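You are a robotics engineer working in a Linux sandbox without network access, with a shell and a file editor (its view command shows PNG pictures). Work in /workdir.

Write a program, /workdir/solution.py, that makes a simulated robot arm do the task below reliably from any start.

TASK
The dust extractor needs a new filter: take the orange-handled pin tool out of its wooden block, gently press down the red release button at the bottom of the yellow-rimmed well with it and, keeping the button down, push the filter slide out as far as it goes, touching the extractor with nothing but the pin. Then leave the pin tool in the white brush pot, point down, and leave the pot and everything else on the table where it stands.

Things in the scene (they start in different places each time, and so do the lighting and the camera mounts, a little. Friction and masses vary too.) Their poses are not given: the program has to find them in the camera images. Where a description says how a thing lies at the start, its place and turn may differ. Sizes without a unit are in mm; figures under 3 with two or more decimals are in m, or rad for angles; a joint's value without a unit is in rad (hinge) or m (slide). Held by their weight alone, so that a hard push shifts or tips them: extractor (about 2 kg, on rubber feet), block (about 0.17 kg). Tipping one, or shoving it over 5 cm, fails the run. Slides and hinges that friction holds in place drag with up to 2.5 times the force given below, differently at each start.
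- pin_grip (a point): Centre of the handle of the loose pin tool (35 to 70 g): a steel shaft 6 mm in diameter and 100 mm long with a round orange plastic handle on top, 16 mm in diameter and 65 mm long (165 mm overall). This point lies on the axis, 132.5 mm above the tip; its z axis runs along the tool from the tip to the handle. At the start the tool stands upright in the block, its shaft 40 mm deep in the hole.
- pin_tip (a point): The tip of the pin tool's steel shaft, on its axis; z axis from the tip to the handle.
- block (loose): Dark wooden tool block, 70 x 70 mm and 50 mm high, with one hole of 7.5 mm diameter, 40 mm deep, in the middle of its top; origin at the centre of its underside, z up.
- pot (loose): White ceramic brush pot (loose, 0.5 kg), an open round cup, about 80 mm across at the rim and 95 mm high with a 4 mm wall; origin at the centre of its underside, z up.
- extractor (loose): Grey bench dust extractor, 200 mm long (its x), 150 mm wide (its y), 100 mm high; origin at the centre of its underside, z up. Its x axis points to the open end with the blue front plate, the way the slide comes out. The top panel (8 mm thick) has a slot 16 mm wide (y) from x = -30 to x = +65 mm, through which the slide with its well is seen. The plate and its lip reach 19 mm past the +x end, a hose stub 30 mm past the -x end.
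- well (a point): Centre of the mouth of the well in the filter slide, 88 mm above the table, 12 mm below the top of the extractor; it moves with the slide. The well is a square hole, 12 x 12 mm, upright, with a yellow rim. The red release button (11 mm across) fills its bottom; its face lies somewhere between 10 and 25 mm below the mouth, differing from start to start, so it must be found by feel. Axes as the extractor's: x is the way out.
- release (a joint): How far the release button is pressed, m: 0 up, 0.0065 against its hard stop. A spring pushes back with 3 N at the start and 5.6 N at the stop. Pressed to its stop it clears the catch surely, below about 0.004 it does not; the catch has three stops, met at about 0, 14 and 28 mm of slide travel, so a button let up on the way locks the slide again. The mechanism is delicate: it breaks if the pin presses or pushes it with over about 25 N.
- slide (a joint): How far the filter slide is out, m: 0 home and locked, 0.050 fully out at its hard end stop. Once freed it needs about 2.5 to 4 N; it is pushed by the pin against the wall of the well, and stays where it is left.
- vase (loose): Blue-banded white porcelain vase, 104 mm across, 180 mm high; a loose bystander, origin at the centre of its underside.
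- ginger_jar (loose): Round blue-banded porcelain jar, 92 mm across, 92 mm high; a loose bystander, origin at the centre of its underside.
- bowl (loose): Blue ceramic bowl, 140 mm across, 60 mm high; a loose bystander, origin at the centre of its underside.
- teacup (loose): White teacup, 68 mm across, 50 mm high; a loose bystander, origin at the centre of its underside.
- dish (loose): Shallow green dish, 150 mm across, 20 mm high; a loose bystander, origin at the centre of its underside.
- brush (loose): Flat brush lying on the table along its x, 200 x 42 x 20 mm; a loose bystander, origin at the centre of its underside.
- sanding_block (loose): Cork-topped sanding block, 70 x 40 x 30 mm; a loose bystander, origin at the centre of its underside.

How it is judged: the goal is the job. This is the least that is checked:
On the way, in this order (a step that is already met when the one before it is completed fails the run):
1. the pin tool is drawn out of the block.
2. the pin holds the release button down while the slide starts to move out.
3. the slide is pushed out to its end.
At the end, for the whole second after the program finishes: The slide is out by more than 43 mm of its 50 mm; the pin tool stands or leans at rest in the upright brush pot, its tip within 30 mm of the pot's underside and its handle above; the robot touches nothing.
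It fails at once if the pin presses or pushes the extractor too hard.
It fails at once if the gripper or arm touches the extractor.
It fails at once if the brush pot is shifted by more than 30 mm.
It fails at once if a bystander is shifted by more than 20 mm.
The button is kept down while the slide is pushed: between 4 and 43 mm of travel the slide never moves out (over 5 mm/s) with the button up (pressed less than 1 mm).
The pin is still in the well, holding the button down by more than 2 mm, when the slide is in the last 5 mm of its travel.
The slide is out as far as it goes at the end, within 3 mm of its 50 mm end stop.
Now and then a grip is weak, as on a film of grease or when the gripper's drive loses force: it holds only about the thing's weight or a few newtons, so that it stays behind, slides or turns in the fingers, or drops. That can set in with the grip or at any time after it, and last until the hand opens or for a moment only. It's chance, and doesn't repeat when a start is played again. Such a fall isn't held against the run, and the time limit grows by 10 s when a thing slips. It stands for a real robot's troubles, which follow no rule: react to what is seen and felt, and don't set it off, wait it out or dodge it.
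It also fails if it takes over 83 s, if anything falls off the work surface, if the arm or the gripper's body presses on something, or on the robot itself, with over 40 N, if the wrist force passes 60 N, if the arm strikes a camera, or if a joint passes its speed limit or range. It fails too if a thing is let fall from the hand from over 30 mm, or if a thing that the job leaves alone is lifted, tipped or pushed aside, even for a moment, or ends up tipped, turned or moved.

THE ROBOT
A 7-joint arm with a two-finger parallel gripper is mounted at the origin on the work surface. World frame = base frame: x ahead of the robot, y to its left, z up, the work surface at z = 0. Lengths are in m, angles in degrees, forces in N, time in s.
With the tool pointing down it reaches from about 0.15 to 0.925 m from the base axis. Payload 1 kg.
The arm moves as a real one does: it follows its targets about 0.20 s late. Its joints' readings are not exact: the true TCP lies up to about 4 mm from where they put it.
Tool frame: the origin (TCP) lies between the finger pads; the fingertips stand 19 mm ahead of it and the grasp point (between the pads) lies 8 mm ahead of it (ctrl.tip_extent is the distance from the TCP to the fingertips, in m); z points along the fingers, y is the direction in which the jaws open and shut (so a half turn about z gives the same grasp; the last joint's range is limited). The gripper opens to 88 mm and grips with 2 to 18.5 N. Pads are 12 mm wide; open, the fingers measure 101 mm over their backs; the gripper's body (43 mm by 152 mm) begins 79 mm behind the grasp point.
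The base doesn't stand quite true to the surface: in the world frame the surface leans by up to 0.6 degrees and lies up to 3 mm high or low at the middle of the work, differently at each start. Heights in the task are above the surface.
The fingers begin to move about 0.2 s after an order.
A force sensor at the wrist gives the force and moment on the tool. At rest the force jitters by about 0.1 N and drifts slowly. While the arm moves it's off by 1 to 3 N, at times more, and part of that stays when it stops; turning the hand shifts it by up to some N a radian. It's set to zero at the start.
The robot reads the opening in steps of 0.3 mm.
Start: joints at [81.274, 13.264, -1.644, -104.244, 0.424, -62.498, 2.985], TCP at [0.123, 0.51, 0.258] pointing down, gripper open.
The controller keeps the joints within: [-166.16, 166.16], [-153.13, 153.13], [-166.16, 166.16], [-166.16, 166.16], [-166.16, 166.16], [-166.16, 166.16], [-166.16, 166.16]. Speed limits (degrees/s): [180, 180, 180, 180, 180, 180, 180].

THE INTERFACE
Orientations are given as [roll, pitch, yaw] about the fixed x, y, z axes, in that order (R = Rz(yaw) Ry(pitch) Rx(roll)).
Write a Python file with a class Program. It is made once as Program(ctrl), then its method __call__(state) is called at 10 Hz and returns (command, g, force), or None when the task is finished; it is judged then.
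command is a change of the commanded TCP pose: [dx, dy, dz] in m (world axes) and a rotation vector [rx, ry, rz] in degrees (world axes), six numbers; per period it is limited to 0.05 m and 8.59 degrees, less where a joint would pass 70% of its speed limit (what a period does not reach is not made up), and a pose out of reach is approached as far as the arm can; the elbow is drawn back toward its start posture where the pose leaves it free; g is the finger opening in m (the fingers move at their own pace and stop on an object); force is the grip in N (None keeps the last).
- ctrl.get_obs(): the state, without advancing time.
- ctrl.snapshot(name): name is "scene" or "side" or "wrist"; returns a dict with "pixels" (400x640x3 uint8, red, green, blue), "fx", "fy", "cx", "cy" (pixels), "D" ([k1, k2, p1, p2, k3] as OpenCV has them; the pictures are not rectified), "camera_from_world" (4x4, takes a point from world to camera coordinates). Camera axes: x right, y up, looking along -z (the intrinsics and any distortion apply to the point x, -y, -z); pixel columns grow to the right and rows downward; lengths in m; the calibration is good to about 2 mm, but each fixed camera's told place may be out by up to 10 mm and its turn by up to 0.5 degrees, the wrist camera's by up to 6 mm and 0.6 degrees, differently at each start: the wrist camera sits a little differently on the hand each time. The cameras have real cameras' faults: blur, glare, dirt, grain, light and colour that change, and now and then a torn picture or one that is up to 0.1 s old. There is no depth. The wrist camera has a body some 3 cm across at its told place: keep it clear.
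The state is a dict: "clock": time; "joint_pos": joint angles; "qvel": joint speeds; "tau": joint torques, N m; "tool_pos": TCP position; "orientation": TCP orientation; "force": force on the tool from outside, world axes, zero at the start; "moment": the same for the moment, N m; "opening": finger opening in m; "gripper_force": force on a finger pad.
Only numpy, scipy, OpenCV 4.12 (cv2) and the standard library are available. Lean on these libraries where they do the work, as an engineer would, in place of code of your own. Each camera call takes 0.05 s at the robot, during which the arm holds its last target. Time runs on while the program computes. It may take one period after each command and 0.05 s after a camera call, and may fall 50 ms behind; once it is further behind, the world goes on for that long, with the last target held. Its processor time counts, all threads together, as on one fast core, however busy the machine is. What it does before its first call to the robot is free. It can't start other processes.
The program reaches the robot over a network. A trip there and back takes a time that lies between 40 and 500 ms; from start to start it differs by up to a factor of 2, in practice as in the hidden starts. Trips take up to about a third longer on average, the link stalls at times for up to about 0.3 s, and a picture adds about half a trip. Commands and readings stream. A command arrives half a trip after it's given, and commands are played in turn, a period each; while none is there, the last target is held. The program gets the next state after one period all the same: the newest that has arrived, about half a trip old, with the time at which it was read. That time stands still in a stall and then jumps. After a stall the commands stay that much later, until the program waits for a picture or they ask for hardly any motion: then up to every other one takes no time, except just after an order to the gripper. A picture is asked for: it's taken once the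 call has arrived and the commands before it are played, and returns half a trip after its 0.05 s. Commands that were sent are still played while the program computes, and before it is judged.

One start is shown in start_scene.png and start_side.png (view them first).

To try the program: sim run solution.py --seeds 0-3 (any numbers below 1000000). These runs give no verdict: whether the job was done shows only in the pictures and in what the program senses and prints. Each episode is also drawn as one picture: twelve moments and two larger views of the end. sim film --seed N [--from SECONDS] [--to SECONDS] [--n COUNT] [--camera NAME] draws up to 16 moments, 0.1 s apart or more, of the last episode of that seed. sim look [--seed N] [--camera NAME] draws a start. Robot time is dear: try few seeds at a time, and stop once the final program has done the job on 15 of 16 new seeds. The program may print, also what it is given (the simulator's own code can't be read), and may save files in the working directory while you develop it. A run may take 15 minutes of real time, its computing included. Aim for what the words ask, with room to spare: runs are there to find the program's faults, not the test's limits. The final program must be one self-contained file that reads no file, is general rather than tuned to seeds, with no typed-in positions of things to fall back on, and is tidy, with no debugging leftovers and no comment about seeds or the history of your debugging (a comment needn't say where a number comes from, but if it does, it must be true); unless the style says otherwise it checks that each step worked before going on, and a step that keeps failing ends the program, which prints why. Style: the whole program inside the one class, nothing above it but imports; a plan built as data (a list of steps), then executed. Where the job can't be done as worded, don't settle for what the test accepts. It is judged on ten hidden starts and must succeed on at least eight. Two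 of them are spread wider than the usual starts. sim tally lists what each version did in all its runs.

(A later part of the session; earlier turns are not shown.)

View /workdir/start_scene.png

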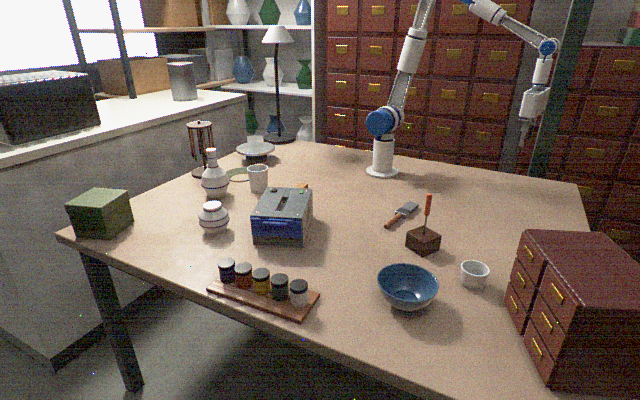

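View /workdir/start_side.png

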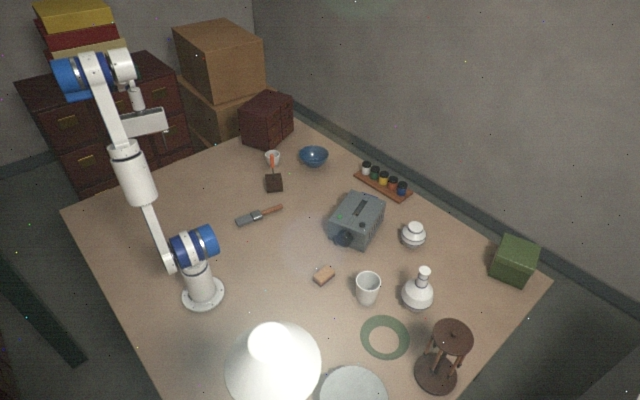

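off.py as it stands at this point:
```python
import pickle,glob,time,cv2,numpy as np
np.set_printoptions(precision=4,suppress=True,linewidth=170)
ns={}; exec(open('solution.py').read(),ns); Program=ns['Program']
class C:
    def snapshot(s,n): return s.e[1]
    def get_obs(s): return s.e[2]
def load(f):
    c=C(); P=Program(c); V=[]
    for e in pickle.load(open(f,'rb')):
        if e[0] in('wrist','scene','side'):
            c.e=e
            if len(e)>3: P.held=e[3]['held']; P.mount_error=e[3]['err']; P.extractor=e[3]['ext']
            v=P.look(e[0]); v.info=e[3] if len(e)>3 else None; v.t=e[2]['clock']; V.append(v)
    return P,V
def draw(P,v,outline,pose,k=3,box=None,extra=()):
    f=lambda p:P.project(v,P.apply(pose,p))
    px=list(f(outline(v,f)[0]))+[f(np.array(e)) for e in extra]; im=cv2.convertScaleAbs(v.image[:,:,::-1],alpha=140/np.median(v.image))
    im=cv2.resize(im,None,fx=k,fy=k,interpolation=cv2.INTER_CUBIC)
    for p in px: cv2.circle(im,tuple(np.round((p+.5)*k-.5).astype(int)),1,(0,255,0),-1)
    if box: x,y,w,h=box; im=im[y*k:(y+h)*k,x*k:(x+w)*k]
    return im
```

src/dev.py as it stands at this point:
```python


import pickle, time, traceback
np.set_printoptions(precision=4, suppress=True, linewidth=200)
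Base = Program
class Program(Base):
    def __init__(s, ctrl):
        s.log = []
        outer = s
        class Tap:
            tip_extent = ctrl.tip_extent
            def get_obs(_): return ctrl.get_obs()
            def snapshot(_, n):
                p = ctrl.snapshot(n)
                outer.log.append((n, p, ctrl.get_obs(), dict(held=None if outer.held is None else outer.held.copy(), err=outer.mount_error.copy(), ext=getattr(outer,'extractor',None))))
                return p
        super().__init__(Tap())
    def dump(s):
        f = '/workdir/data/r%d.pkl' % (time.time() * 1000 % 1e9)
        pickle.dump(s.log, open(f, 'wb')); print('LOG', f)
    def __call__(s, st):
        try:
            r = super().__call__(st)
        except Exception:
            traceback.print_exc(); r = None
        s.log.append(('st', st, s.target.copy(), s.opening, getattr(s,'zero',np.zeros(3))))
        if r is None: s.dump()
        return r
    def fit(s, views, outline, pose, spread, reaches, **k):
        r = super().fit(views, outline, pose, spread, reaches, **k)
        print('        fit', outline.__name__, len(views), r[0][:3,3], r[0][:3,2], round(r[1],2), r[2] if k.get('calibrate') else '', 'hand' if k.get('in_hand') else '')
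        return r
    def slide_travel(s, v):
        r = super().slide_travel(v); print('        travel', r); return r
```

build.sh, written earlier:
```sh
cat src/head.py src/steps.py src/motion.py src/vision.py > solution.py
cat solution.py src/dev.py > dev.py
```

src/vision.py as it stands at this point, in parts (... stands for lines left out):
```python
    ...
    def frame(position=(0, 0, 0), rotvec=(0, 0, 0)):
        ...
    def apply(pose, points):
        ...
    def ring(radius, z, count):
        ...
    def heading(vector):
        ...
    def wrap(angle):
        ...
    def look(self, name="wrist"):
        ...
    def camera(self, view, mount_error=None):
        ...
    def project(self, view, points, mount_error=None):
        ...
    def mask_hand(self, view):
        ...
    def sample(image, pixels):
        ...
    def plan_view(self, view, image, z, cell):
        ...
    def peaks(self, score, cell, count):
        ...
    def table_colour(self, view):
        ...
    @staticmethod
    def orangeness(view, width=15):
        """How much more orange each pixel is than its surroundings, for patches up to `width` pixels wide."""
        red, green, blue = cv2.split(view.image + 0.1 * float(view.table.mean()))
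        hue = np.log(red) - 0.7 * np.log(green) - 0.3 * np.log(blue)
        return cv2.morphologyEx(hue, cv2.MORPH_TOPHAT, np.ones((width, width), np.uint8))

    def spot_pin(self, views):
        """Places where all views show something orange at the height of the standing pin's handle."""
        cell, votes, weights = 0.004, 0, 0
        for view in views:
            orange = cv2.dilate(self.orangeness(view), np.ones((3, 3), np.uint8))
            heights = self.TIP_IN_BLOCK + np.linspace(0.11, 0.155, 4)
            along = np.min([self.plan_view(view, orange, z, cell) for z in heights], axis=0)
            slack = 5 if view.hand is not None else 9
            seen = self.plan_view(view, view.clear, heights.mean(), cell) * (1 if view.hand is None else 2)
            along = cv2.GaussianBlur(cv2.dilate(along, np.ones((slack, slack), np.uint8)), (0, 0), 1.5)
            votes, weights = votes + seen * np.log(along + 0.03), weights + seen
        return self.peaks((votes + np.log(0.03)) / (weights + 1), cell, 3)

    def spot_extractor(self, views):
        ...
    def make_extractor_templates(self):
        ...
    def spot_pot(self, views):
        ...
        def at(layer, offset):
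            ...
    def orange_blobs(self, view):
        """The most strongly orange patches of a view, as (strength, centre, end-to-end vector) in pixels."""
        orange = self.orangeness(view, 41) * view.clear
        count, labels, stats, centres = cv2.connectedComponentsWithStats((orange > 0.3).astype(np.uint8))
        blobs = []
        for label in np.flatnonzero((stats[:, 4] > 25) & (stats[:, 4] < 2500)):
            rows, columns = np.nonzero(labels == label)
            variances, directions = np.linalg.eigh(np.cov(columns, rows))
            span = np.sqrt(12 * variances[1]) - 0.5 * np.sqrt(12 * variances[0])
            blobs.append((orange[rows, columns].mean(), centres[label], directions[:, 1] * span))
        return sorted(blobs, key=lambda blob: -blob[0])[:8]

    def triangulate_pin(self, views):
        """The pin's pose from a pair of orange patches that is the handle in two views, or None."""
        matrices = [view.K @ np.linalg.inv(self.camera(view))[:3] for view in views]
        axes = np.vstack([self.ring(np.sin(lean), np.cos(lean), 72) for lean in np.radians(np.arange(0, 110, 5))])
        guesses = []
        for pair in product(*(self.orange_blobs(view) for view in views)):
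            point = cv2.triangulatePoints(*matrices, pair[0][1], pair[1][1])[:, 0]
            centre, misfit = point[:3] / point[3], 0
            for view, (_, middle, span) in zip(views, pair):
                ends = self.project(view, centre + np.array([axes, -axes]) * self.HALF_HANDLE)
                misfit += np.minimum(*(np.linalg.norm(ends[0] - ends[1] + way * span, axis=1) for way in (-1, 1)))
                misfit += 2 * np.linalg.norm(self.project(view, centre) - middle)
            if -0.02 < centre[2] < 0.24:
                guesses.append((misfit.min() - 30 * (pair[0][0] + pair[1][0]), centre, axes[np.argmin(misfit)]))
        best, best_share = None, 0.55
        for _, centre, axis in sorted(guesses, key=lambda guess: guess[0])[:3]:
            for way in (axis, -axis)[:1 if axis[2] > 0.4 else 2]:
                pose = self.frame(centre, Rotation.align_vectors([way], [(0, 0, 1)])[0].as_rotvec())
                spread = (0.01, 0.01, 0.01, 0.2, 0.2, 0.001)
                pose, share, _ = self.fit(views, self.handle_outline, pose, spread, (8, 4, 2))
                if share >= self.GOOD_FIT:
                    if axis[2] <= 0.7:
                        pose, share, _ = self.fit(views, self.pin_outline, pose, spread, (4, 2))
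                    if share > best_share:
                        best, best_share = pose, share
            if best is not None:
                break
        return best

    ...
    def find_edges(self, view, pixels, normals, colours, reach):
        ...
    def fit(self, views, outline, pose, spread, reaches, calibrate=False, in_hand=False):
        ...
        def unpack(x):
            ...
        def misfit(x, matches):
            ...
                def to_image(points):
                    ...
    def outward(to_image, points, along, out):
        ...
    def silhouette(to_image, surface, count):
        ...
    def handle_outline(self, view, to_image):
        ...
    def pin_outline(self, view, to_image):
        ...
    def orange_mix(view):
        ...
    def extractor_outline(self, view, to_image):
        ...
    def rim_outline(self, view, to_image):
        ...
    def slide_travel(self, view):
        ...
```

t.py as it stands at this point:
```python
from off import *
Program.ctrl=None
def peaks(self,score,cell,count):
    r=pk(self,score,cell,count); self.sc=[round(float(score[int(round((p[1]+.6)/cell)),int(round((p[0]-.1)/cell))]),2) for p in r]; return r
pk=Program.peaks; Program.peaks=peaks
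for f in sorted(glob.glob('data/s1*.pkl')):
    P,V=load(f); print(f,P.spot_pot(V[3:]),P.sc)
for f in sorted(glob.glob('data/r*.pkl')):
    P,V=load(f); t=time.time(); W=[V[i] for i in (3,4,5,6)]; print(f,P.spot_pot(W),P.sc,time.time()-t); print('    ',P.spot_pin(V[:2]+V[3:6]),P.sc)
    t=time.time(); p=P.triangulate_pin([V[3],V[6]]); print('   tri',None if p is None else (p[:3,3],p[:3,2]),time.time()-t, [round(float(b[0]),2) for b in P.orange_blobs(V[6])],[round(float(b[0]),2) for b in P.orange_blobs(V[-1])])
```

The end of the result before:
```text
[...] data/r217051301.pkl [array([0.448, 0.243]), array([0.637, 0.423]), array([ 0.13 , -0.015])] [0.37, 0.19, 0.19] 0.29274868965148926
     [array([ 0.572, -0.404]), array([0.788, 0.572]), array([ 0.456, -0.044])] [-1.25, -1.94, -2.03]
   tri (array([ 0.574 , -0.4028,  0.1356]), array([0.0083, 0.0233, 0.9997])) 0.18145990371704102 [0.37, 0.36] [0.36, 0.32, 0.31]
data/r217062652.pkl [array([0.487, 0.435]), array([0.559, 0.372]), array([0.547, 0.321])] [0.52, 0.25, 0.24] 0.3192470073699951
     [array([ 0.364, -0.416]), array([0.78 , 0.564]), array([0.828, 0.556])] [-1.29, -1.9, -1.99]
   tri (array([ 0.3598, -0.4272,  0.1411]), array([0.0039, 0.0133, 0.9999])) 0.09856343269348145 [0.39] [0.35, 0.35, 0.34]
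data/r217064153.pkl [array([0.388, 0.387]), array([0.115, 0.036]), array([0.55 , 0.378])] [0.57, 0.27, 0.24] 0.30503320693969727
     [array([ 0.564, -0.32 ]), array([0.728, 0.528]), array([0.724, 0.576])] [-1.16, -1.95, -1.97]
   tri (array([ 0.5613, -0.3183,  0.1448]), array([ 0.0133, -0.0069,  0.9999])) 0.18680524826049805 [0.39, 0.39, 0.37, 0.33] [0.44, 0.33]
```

```bash
cd /workdir; cat > t.py <<'E'
from off import *
ims=[]
for f in sorted(glob.glob('data/r*.pkl'))[:4]:
    P,V=load(f)
    for i in (4,-1):
        v=V[i]; o=P.orangeness(v,41)*v.clear
        ims.append(np.hstack([cv2.convertScaleAbs(v.image[:300,80:560,::-1],alpha=140/np.median(v.image)),cv2.applyColorMap(cv2.convertScaleAbs(o[:300,80:560],alpha=255/.7),cv2.COLORMAP_JET)]))
cv2.imwrite('v.png',np.vstack([np.hstack(ims[i:i+2]) for i in range(0,8,2)]))
E
python3 t.py
```

View /workdir/v.png

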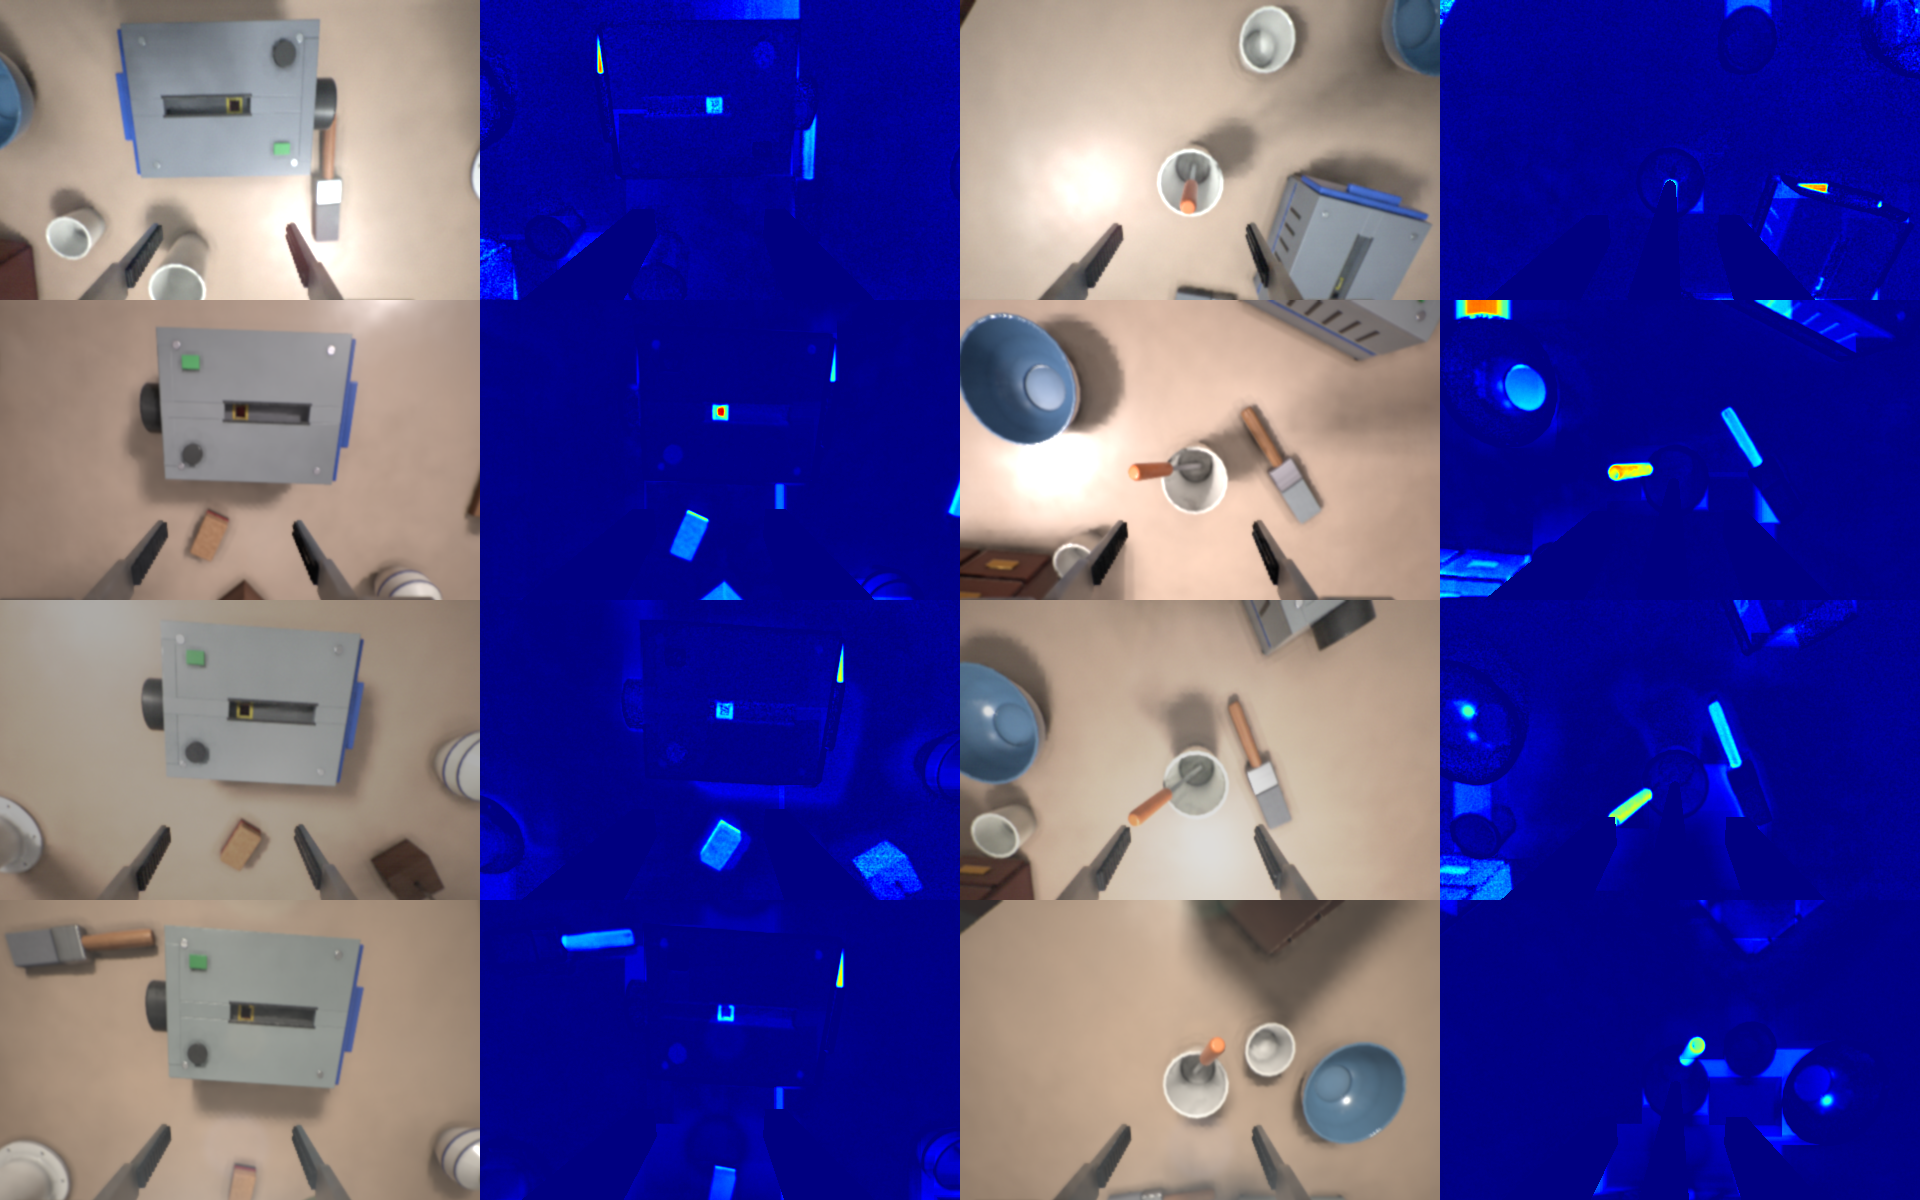

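```bash
cd /workdir; python3 - <<'E'
s=open('src/vision.py').read()
a=s.index("        red, green, blue = cv2.split(view.image + 0.1"); b=s.index("    def spot_pin")
s=s[:a]+'''        red, green, blue = cv2.split((view.image / view.table + 0.1).astype(np.float32))
        hue = np.maximum(np.log(red) - 0.7 * np.log(green) - 0.3 * np.log(blue), 0) * np.minimum(red / 0.65, 1)
        return cv2.morphologyEx(hue, cv2.MORPH_TOPHAT, np.ones((width, width), np.uint8))

'''+s[b:]
a=s.index("        count, labels, stats, centres"); b=s.index("        return sorted(blobs")
s=s[:a]+'''        blobs = []
        for level in (0.14, 0.25):
            _, labels, stats, centres = cv2.connectedComponentsWithStats((orange > level).astype(np.uint8))
            for label in np.flatnonzero((stats[:, 4] > 25) & (stats[:, 4] < 2500)):
                rows, columns = np.nonzero(labels == label)
                variances, directions = np.linalg.eigh(np.cov(columns, rows))
                length, width = np.sqrt(12 * np.abs(variances[::-1]))
                blobs.append((np.percentile(orange[rows, columns], 75), centres[label],
                              directions[:, 1] * (length - 0.75 * width)))
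'''+s[b:]
s=s.replace("key=lambda blob: -blob[0])[:8]","key=lambda blob: -blob[0])[:6]").replace("30 * (pair[0][0]","60 * (pair[0][0]")
open('src/vision.py','w').write(s)
E
sh build.sh
cat > t.py <<'E'
from off import *
def peaks(self,score,cell,count):
    r=pk(self,score,cell,count); self.sc=[round(float(score[int(round((p[1]+.6)/cell)),int(round((p[0]-.1)/cell))]),2) for p in r]; return r
pk=Program.peaks; Program.peaks=peaks
for f in sorted(glob.glob('data/s1*.pkl')):
    P,V=load(f); print(f,P.spot_pin(V[:2]+V[3:]),P.sc)
for f in sorted(glob.glob('data/r*.pkl')):
    P,V=load(f); print('    ',P.spot_pin(V[:2]+V[3:6]),P.sc)
    t=time.time(); p=P.triangulate_pin([V[3],V[6]]); print('   tri',None if p is None else (p[:3,3],p[:3,2]),time.time()-t, [round(float(b[0]),2) for b in P.orange_blobs(V[6])],[round(float(b[0]),2) for b in P.orange_blobs(V[-1])])
E
python3 t.py; sim run dev.py --seeds 4-7
```

```text
data/s1799215742670.pkl [array([ 0.56 , -0.312]), array([ 0.756, -0.1  ]), array([0.748, 0.5  ])] [-1.17, -2.23, -2.28]
data/s1799215745760.pkl [array([ 0.476, -0.356]), array([0.844, 0.576]), array([0.796, 0.552])] [-1.14, -2.18, -2.21]
data/s1799215746960.pkl [array([ 0.36 , -0.416]), array([ 0.76, -0.1 ]), array([0.816, 0.56 ])] [-1.33, -2.36, -2.38]
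data/s1799215749397.pkl [array([ 0.572, -0.4  ]), array([ 0.752, -0.096]), array([0.712, 0.596])] [-1.27, -2.23, -2.31]
data/s1799215761940.pkl [array([ 0.628, -0.232]), array([ 0.76 , -0.096]), array([0.664, 0.56 ])] [-1.17, -2.02, -2.1]
data/s1799215765037.pkl [array([0.516, 0.22 ]), array([0.764, 0.5  ]), array([ 0.764, -0.096])] [-1.57, -2.05, -2.09]
data/s1799215766049.pkl [array([0.524, 0.28 ]), array([0.656, 0.508]), array([0.764, 0.52 ])] [-1.15, -2.2, -2.2]
data/s1799215770310.pkl [array([ 0.512, -0.24 ]), array([ 0.468, -0.22 ]), array([ 0.516, -0.192])] [-1.33, -2.21, -2.27]
     [array([ 0.564, -0.32 ]), array([ 0.76 , -0.152]), array([0.66 , 0.528])] [-1.18, -2.19, -2.26]
   tri (array([ 0.561 , -0.3187,  0.145 ]), array([ 0.0236, -0.0076,  0.9997])) 0.32511258125305176 [0.34, 0.33, 0.29, 0.28, 0.27, 0.26] [0.32, 0.32, 0.18, 0.18, 0.17, 0.16]
     [array([ 0.476, -0.36 ]), array([ 0.432, -0.032]), array([0.844, 0.576])] [-1.13, -2.09, -2.18]
   tri (array([ 0.4747, -0.3608,  0.1431]), array([ 0.0031, -0.0039,  1.    ])) 0.2668299674987793 [0.45, 0.44, 0.31, 0.27, 0.24, 0.23] [0.44, 0.43, 0.32, 0.3, 0.27, 0.26]
     [array([ 0.572, -0.404]), array([0.772, 0.588]), array([0.804, 0.552])] [-1.25, -2.32, -2.37]
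   tri (array([ 0.574 , -0.4029,  0.1361]), array([0.0092, 0.0241, 0.9997])) 0.29413747787475586 [0.37, 0.37, 0.33, 0.23] [0.31, 0.31, 0.28, 0.26, 0.26, 0.25]
     [array([ 0.364, -0.416]), array([0.816, 0.56 ]), array([0.768, 0.556])] [-1.34, -2.38, -2.43]
   tri (array([ 0.3598, -0.4272,  0.1411]), array([0.004 , 0.013 , 0.9999])) 0.17678284645080566 [0.39, 0.39, 0.17] [0.37, 0.35, 0.21, 0.21]
     [array([ 0.564, -0.32 ]), array([ 0.76 , -0.152]), array([0.656, 0.52 ])] [-1.17, -2.19, -2.3]
   tri (array([ 0.5613, -0.3183,  0.1447]), array([ 0.0135, -0.0067,  0.9999])) 0.30831027030944824 [0.42, 0.42, 0.32, 0.28, 0.27, 0.27] [0.47, 0.46, 0.23, 0.18, 0.18, 0.18]
seed 4: ran (52.48 s, 0.57 s of it while the program computed)
  peaks (forces smoothed over 0.04 s; joint_speed as a share of its limit): {'wrist_N': 13.6, 'joint_speed': 0.44}
  printed:
      0.0 s  survey
      3.4 s  measure_extractor
            fit extractor_outline 2 [ 0.5949  0.0743 -0.0003] [0.0011 0.0077 1.    ] 1.0 [ 0.0001  0.0002 -0.0002  0.0021  0.0029  0.001 ] 
     10.1 s  choose_pin
     10.3 s  approach_pin
            fit handle_outline 1 [ 0.6281 -0.2335  0.1397] [0.0003 0.004  1.    ] 0.93  
     12.7 s  grip_pin
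            fit handle_outline 2 [ 0.6282 -0.2334  0.1406] [0.0062 0.0138 0.9999] 0.96  
            fit handle_outline 1 [ 0.0002  0.0004 -0.0112] [ 0.0184  0.0003 -0.9998] 0.75  hand
            fit handle_outline 1 [ 0.0001  0.0003 -0.011 ] [ 0.0165  0.0001 -0.9999] 0.77  hand
            fit handle_outline 1 [ 0.0008  0.0004 -0.012 ] [ 0.0262  0.0004 -0.9997] 0.77  hand
            fit handle_outline 1 [ 0.0003  0.0003 -0.0033] [ 0.1371  0.0001 -0.9906] 0.64  hand
            fit handle_outline 1 [ 0.0012  0.0006 -0.0047] [ 0.157   0.0017 -0.9876] 0.7  hand
            fit handle_outline 1 [-0.0002  0.0002 -0.0104] [ 0.0141 -0.0001 -0.9999] 0.66  hand
            fit handle_outline 1 [ 0.0006  0.0004 -0.0117] [ 0.0234  0.0001 -0.9997] 0.77  hand
            fit handle_outline 1 [0.0001 0.0005 0.0027] [ 0.2207  0.0006 -0.9754] 0.5  hand
            fit handle_outline 1 [ 0.0021  0.0007 -0.0053] [ 0.1811  0.0028 -0.9835] 0.71  hand
            fit handle_outline 1 [-0.      0.0003 -0.0107] [ 0.0081 -0.0001 -1.    ] 0.73  hand
            fit handle_outline 1 [ 0.0005  0.0004 -0.0117] [ 0.0228  0.0002 -0.9997] 0.75  hand
            fit handle_outline 1 [ 0.0008  0.0004 -0.0118] [ 0.0398  0.0002 -0.9992] 0.68  hand
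            fit handle_outline 1 [ 0.0014  0.0005 -0.013 ] [ 0.0354  0.0008 -0.9994] 0.77  hand
            fit handle_outline 1 [-0.0034 -0.0002 -0.0059] [-0.0093 -0.0006 -1.    ] 0.36  hand
            fit handle_outline 1 [-0.0022  0.     -0.0078] [-0.0118 -0.0013 -0.9999] 0.64  hand
            fit handle_outline 1 [ 0.003   0.0007 -0.0043] [ 0.2147  0.0013 -0.9767] 0.61  hand
            fit handle_outline 1 [ 0.0033  0.0008 -0.008 ] [ 0.1798  0.0041 -0.9837] 0.68  hand
            fit handle_outline 1 [-0.008   0.0008 -0.0001] [ 0.6894  0.0005 -0.7243] 0.38  hand
            fit handle_outline 1 [-0.0088  0.0008  0.0014] [ 0.7169  0.0023 -0.6972] 0.38  hand
     15.1 s  draw_pin
            fit handle_outline 1 [ 0.0003  0.0003 -0.0101] [ 0.0205  0.0008 -0.9998] 0.77  hand
            fit handle_outline 1 [ 0.0002  0.0002 -0.0098] [ 0.0176  0.0002 -0.9998] 0.79  hand
            fit handle_outline 1 [ 0.0007  0.0004 -0.0106] [ 0.026   0.001  -0.9997] 0.8  hand
            fit handle_outline 1 [ 0.0005  0.0003 -0.0025] [ 0.1355  0.0007 -0.9908] 0.64  hand
            fit handle_outline 1 [ 0.0013  0.0005 -0.0039] [ 0.1537  0.0031 -0.9881] 0.68  hand
            fit handle_outline 1 [-0.0002  0.0001 -0.0092] [ 0.0142 -0.0001 -0.9999] 0.68  hand
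            fit handle_outline 1 [ 0.0004  0.0003 -0.0103] [ 0.0232  0.0006 -0.9997] 0.8  hand
            fit handle_outline 1 [0.0002 0.0004 0.0024] [ 0.214   0.0008 -0.9768] 0.43  hand
            fit handle_outline 1 [ 0.0024  0.0006 -0.0056] [ 0.1697  0.0044 -0.9855] 0.7  hand
            fit handle_outline 1 [ 0.0003  0.0003 -0.0099] [ 0.0143  0.0002 -0.9999] 0.79  hand
            fit handle_outline 1 [ 0.0007  0.0004 -0.0107] [ 0.0263  0.001  -0.9997] 0.8  hand
            fit handle_outline 1 [ 0.0004  0.0003 -0.0102] [ 0.034   0.0003 -0.9994] 0.7  hand
            fit handle_outline 1 [ 0.001   0.0004 -0.0111] [ 0.0299  0.0014 -0.9996] 0.79  hand
            fit handle_outline 1 [-0.0031 -0.0002 -0.0053] [-0.006  -0.0004 -1.    ] 0.46  hand
            fit handle_outline 1 [-0.0019 -0.     -0.007 ] [-0.0071 -0.0011 -1.    ] 0.7  hand
            fit handle_outline 1 [ 0.003   0.0006 -0.0039] [ 0.2033  0.0015 -0.9791] 0.55  hand
            fit handle_outline 1 [ 0.0032  0.0006 -0.0069] [ 0.174   0.0053 -0.9847] 0.7  hand
            fit handle_outline 1 [-0.0087  0.0007  0.0007] [ 0.6878  0.0006 -0.7259] 0.38  hand
            fit handle_outline 1 [-0.0103  0.0007  0.0031] [ 0.7191  0.0024 -0.6949] 0.39  hand
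     18.4 s  aim
            fit pin_outline 1 [ 0.0004  0.0005 -0.0101] [ 0.0203 -0.001  -0.9998] 0.83  hand
            fit extractor_outline 1 [ 0.5954  0.0739 -0.0008] [0.0004 0.0069 1.    ] 1.0  
            travel -0.0004999999999999831
     22.0 s  find_button
     27.5 s  press
     28.8 s  push
     35.6 s  withdraw
            fit extractor_outline 1 [ 0.5947  0.0736 -0.0012] [0.0012 0.0067 1.    ] 1.0  
            travel 0.05000000000000006
     38.5 s  find_pot
            fit pin_outline 1 [ 0.0004  0.0003 -0.01  ] [ 0.017  -0.0033 -0.9998] 0.83  hand
            fit rim_outline 1 [ 0.464   0.2764 -0.0041] [0. 0. 1.] 1.0  
     40.7 s  lower_pin
            fit handle_outline 1 [ 0.0005  0.0005 -0.0104] [ 0.0242 -0.0026 -0.9997] 0.7  hand
            fit handle_outline 1 [ 0.0006  0.0005 -0.0105] [ 0.0279  0.0005 -0.9996] 0.84  hand
            fit handle_outline 1 [ 0.0015  0.0006 -0.012 ] [ 0.0404  0.0014 -0.9992] 0.82  hand
     46.2 s  let_go
     48.0 s  inspect
            fit handle_outline 2 [0.4425 0.2347 0.1259] [-0.1686 -0.331   0.9284] 0.99  
    Finished: the slide is out and the pin is in the pot.
    LOG /workdir/data/r217843745.pkl
seed 5: ran (51.17 s, 0.22 s of it while the program computed)
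  peaks (forces smoothed over 0.04 s; joint_speed as a share of its limit): {'wrist_N': 14.29, 'joint_speed': 0.45}
  printed:
      0.0 s  survey
      3.4 s  measure_extractor
            fit extractor_outline 2 [ 0.5097  0.1036 -0.0005] [-0.0026 -0.0087  1.    ] 1.0 [-0.0018  0.0027  0.0005 -0.0013  0.0007  0.0002] 
     10.0 s  choose_pin
     10.2 s  approach_pin
            fit handle_outline 1 [0.5202 0.281  0.141 ] [-0.0011 -0.0002  1.    ] 0.86  
     12.3 s  grip_pin
            fit handle_outline 2 [0.5197 0.2816 0.1431] [-0.0029  0.0027  1.    ] 0.87  
            fit handle_outline 1 [ 0.0008 -0.0004 -0.0124] [ 0.0012  0.0021 -1.    ] 0.96  hand
     14.7 s  draw_pin
            fit handle_outline 1 [ 0.0008 -0.0004 -0.0125] [ 0.0027  0.0025 -1.    ] 0.96  hand
     17.7 s  aim
            fit pin_outline 1 [ 0.0007 -0.0004 -0.0121] [ 0.0054 -0.003  -1.    ] 0.97  hand
            fit extractor_outline 1 [ 0.5099  0.1037 -0.0005] [-0.0024 -0.011   0.9999] 0.99  
            travel -0.0004999999999999831
     21.1 s  find_button
     26.0 s  press
     27.2 s  push
     33.9 s  withdraw
            fit extractor_outline 1 [ 0.5098  0.1038 -0.0015] [-0.0036 -0.0132  0.9999] 1.0  
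            travel 0.05000000000000006
     36.5 s  find_pot
            fit pin_outline 1 [ 0.0005 -0.0006 -0.0119] [ 0.0041 -0.0026 -1.    ] 0.93  hand
            fit rim_outline 1 [ 0.4098 -0.1898 -0.0067] [-0. -0.  1.] 1.0  
     39.3 s  lower_pin
            fit handle_outline 1 [ 0.0003 -0.0005 -0.0117] [ 0.0037  0.0004 -1.    ] 0.88  hand
     45.1 s  let_go
     46.9 s  inspect
            fit handle_outline 2 [ 0.4043 -0.2364  0.122 ] [-0.0316 -0.3781  0.9252] 0.9  
    Finished: the slide is out and the pin is in the pot.
    LOG /workdir/data/r217819529.pkl
seed 6: ran (50.73 s, 0.63 s of it while the program computed)
  peaks (forces smoothed over 0.04 s; joint_speed as a share of its limit): {'wrist_N': 14.41, 'joint_speed': 0.46}
  printed:
      0.0 s  survey
      3.3 s  measure_extractor
            fit extractor_outline 2 [0.4858 0.0533 0.0053] [0.0011 0.0012 1.    ] 0.99 [-0.002  -0.0025  0.0028 -0.0002  0.0045  0.0012] 
      9.4 s  choose_pin
      9.6 s  approach_pin
            fit handle_outline 1 [0.5161 0.2114 0.1423] [ 0.0011 -0.0007  1.    ] 0.89  
     11.7 s  grip_pin
            fit handle_outline 2 [0.5163 0.2127 0.1472] [0.0029 0.0083 1.    ] 0.86  
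            fit handle_outline 1 [-0.0001  0.0002 -0.0106] [ 0.0126 -0.     -0.9999] 0.75  hand
            fit handle_outline 1 [-0.0001  0.0001 -0.0105] [ 0.0126  0.0003 -0.9999] 0.68  hand
            fit handle_outline 1 [-0.0001  0.0002 -0.0107] [ 0.0138  0.0004 -0.9999] 0.77  hand
            fit handle_outline 1 [ 0.0001  0.0001 -0.0029] [ 0.1377 -0.0001 -0.9905] 0.64  hand
            fit handle_outline 1 [ 0.0006  0.0002 -0.0046] [ 0.1348  0.0009 -0.9909] 0.66  hand
            fit handle_outline 1 [-0.      0.0001 -0.026 ] [-0.1942 -0.0008 -0.981 ] 0.39  hand
            fit handle_outline 1 [ 0.0002  0.0001 -0.0232] [-0.1937 -0.0048 -0.9811] 0.55  hand
            fit handle_outline 1 [-0.     -0.0001  0.0217] [ 0.0381  0.0009 -0.9993] 0.3  hand
            fit handle_outline 1 [-0.      0.      0.0179] [ 0.0527  0.0006 -0.9986] 0.52  hand
            fit handle_outline 1 [-0.0003  0.0002 -0.01  ] [-0.0009  0.0001 -1.    ] 0.71  hand
            fit handle_outline 1 [-0.0003  0.0002 -0.0103] [ 0.0105 -0.0001 -0.9999] 0.75  hand
            fit handle_outline 1 [ 0.0004  0.0001 -0.011 ] [ 0.036   0.0002 -0.9994] 0.64  hand
            fit handle_outline 1 [ 0.0001  0.0003 -0.0109] [ 0.0167  0.0015 -0.9999] 0.71  hand
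            fit handle_outline 1 [-0.0008 -0.0002  0.0057] [-0.1455 -0.0005 -0.9894] 0.36  hand
            fit handle_outline 1 [ 0.0001 -0.      0.0037] [-0.1397 -0.0013 -0.9902] 0.59  hand
            fit handle_outline 1 [0.0007 0.0003 0.0052] [ 0.2814  0.0009 -0.9596] 0.57  hand
            fit handle_outline 1 [0.0003 0.0002 0.006 ] [ 0.289   0.0024 -0.9573] 0.57  hand
            fit handle_outline 1 [-0.0064  0.0007 -0.0012] [ 0.5996  0.0002 -0.8003] 0.3  hand
            fit handle_outline 1 [-0.0083  0.0012  0.0023] [ 0.5972 -0.0011 -0.8021] 0.54  hand
     14.6 s  draw_pin
            fit handle_outline 1 [-0.      0.0002 -0.0106] [ 0.0152  0.0025 -0.9999] 0.84  hand
     17.6 s  aim
            fit pin_outline 1 [-0.0001 -0.     -0.0101] [ 0.0186 -0.0021 -0.9998] 0.85  hand
            fit extractor_outline 1 [0.4864 0.0529 0.0056] [-0.0001  0.0002  1.    ] 0.99  
            travel -0.0004999999999999831
     20.8 s  find_button
     25.4 s  press
     26.8 s  push
     33.9 s  withdraw
            fit extractor_outline 1 [0.486  0.0524 0.0048] [-0.0002  0.0013  1.    ] 1.0  
            travel 0.05000000000000006
     36.6 s  find_pot
            fit pin_outline 1 [-0.0004  0.0001 -0.0096] [ 0.0114 -0.0008 -0.9999] 0.85  hand
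            fit rim_outline 1 [ 0.5693 -0.2428 -0.0003] [0. 0. 1.] 1.0  
     38.8 s  lower_pin
            fit handle_outline 1 [-0.0005  0.0002 -0.0095] [ 0.0138 -0.0008 -0.9999] 0.71  hand
            fit handle_outline 1 [-0.0005  0.0001 -0.0094] [ 0.0152 -0.0002 -0.9999] 0.7  hand
            fit handle_outline 1 [-0.0009  0.0002 -0.0089] [ 0.0121 -0.0003 -0.9999] 0.71  hand
            fit handle_outline 1 [-0.0005  0.0002 -0.0011] [ 0.1428  0.0003 -0.9898] 0.7  hand
            fit handle_outline 1 [-0.0004  0.0001 -0.0026] [ 0.1308  0.0003 -0.9914] 0.75  hand
            fit handle_outline 1 [-0.0003  0.     -0.0224] [-0.139  -0.0008 -0.9903] 0.32  hand
            fit handle_outline 1 [ 0.0002  0.0001 -0.0223] [-0.1675 -0.0042 -0.9859] 0.41  hand
            fit handle_outline 1 [-0.0005  0.0003  0.0243] [-0.0411 -0.0003 -0.9992] 0.45  hand
            fit handle_outline 1 [-0.0005  0.0002  0.0246] [-0.0559 -0.0006 -0.9984] 0.41  hand
            fit handle_outline 1 [-0.0007  0.0001 -0.009 ] [ 0.0059 -0.0001 -1.    ] 0.77  hand
            fit handle_outline 1 [-0.0011  0.0002 -0.0087] [ 0.0085 -0.0001 -1.    ] 0.73  hand
            fit handle_outline 1 [-0.0001  0.0003 -0.0098] [ 0.0402  0.0004 -0.9992] 0.61  hand
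            fit handle_outline 1 [-0.0005  0.0002 -0.0095] [ 0.0176  0.0008 -0.9998] 0.73  hand
            fit handle_outline 1 [-0.0019 -0.0001  0.0045] [-0.0658 -0.0006 -0.9978] 0.46  hand
            fit handle_outline 1 [-0.0018  0.      0.0032] [-0.0177 -0.0039 -0.9998] 0.55  hand
            fit handle_outline 1 [-0.0014  0.0004  0.0112] [ 0.2974  0.002  -0.9547] 0.61  hand
            fit handle_outline 1 [-0.0032  0.0003  0.0137] [ 0.2947  0.0058 -0.9556] 0.73  hand
            fit handle_outline 1 [-0.0025  0.001  -0.0066] [ 0.5708  0.0004 -0.8211] 0.27  hand
            fit handle_outline 1 [-0.0031  0.0013 -0.0056] [ 0.5721  0.0005 -0.8202] 0.46  hand
     44.6 s  let_go
     46.4 s  inspect
            fit handle_outline 2 [ 0.5603 -0.289   0.1293] [-0.0964 -0.3627  0.9269] 0.93  
    Finished: the slide is out and the pin is in the pot.
    LOG /workdir/data/r217818483.pkl
seed 7: ran (49.5 s, 0.41 s of it while the program computed)
  peaks (forces smoothed over 0.04 s; joint_speed as a share of its limit): {'wrist_N': 12.78, 'joint_speed': 0.64}
  printed:
      0.0 s  survey
      3.3 s  measure_extractor
            fit extractor_outline 2 [ 0.5112 -0.0241  0.0023] [-0.0129 -0.0086  0.9999] 1.0 [ 0.0017 -0.0014  0.0011  0.0038  0.0018  0.0008] 
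      9.0 s  choose_pin
      9.2 s  approach_pin
            fit handle_outline 1 [ 0.5092 -0.2427  0.1404] [-0.0011 -0.0027  1.    ] 1.0  
     11.4 s  grip_pin
            fit handle_outline 2 [ 0.5088 -0.243   0.1435] [-0.0094 -0.0132  0.9999] 0.96  
            fit handle_outline 1 [ 0.0002  0.0001 -0.0134] [ 0.0195  0.0014 -0.9998] 0.89  hand
     13.9 s  draw_pin
            fit handle_outline 1 [ 0.0001  0.0002 -0.0133] [ 0.0214  0.0025 -0.9998] 0.86  hand
     16.7 s  aim
            fit pin_outline 1 [-0.0001  0.0001 -0.0131] [ 0.018  -0.0017 -0.9998] 0.9  hand
            fit extractor_outline 1 [ 0.5108 -0.0237  0.0021] [-0.0133 -0.0078  0.9999] 0.99  
            travel 0.0005000000000000178
     20.0 s  find_button
     25.1 s  press
     26.3 s  push
     33.0 s  withdraw
            fit extractor_outline 1 [ 0.5107 -0.0239  0.0022] [-0.0122 -0.0102  0.9999] 1.0  
            travel 0.05050000000000006
     35.8 s  find_pot
            fit pin_outline 1 [-0.0002  0.     -0.0129] [ 0.017  -0.0029 -0.9999] 0.88  hand
            fit rim_outline 1 [0.4856 0.2419 0.0003] [-0. -0.  1.] 1.0  
     38.0 s  lower_pin
            fit handle_outline 1 [-0.0004  0.     -0.0122] [ 0.0228 -0.0027 -0.9997] 0.77  hand
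            fit handle_outline 1 [-0.0004  0.     -0.0122] [ 0.0264  0.0001 -0.9997] 0.73  hand
            fit handle_outline 1 [-0.0005  0.     -0.0121] [ 0.0249 -0.0009 -0.9997] 0.75  hand
            fit handle_outline 1 [-0.0001  0.0001 -0.0055] [ 0.1345  0.0011 -0.9909] 0.73  hand
            fit handle_outline 1 [ 0.0004  0.0001 -0.0068] [ 0.1411  0.004  -0.99  ] 0.75  hand
            fit handle_outline 1 [-0.0003 -0.     -0.0194] [-0.0767 -0.0008 -0.9971] 0.59  hand
            fit handle_outline 1 [ 0.0001  0.0001 -0.0199] [-0.0809 -0.0046 -0.9967] 0.55  hand
            fit handle_outline 1 [-0.0003  0.0001  0.0092] [ 0.0409 -0.0004 -0.9992] 0.39  hand
            fit handle_outline 1 [-0.0001  0.0001  0.0004] [ 0.0669 -0.0006 -0.9978] 0.54  hand
            fit handle_outline 1 [-0.0004  0.     -0.0121] [ 0.0198  0.     -0.9998] 0.71  hand
            fit handle_outline 1 [-0.0006  0.     -0.012 ] [ 0.0237 -0.0009 -0.9997] 0.79  hand
            fit handle_outline 1 [-0.0002  0.     -0.0123] [ 0.0467  0.0002 -0.9989] 0.64  hand
            fit handle_outline 1 [-0.0003  0.     -0.0124] [ 0.0291 -0.0008 -0.9996] 0.73  hand
            fit handle_outline 1 [-0.001  -0.0002  0.0029] [-0.0657 -0.0006 -0.9978] 0.45  hand
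            fit handle_outline 1 [-0.0006  0.     -0.0005] [-0.0243 -0.0026 -0.9997] 0.48  hand
            fit handle_outline 1 [ 0.0015  0.0003 -0.0033] [ 0.2267  0.0015 -0.974 ] 0.71  hand
            fit handle_outline 1 [ 0.0008  0.0001 -0.0046] [ 0.1899  0.0059 -0.9818] 0.7  hand
            fit handle_outline 1 [-0.0097  0.0004 -0.0003] [ 0.6233  0.0013 -0.782 ] 0.2  hand
            fit handle_outline 1 [-0.013   0.      0.0031] [ 0.6332  0.0047 -0.774 ] 0.39  hand
     43.4 s  let_go
     45.3 s  inspect
            fit handle_outline 2 [0.4952 0.2873 0.1309] [0.0582 0.362  0.9304] 0.98  
    Finished: the slide is out and the pin is in the pot.
    LOG /workdir/data/r217818426.pkl
seed 4 drawn, picture: /workdir/pics/film_20_4.png
seed 5 drawn, picture: /workdir/pics/film_20_5.png
seed 6 drawn, picture: /workdir/pics/film_20_6.png
seed 7 drawn, picture: /workdir/pics/film_20_7.png
4 run
```

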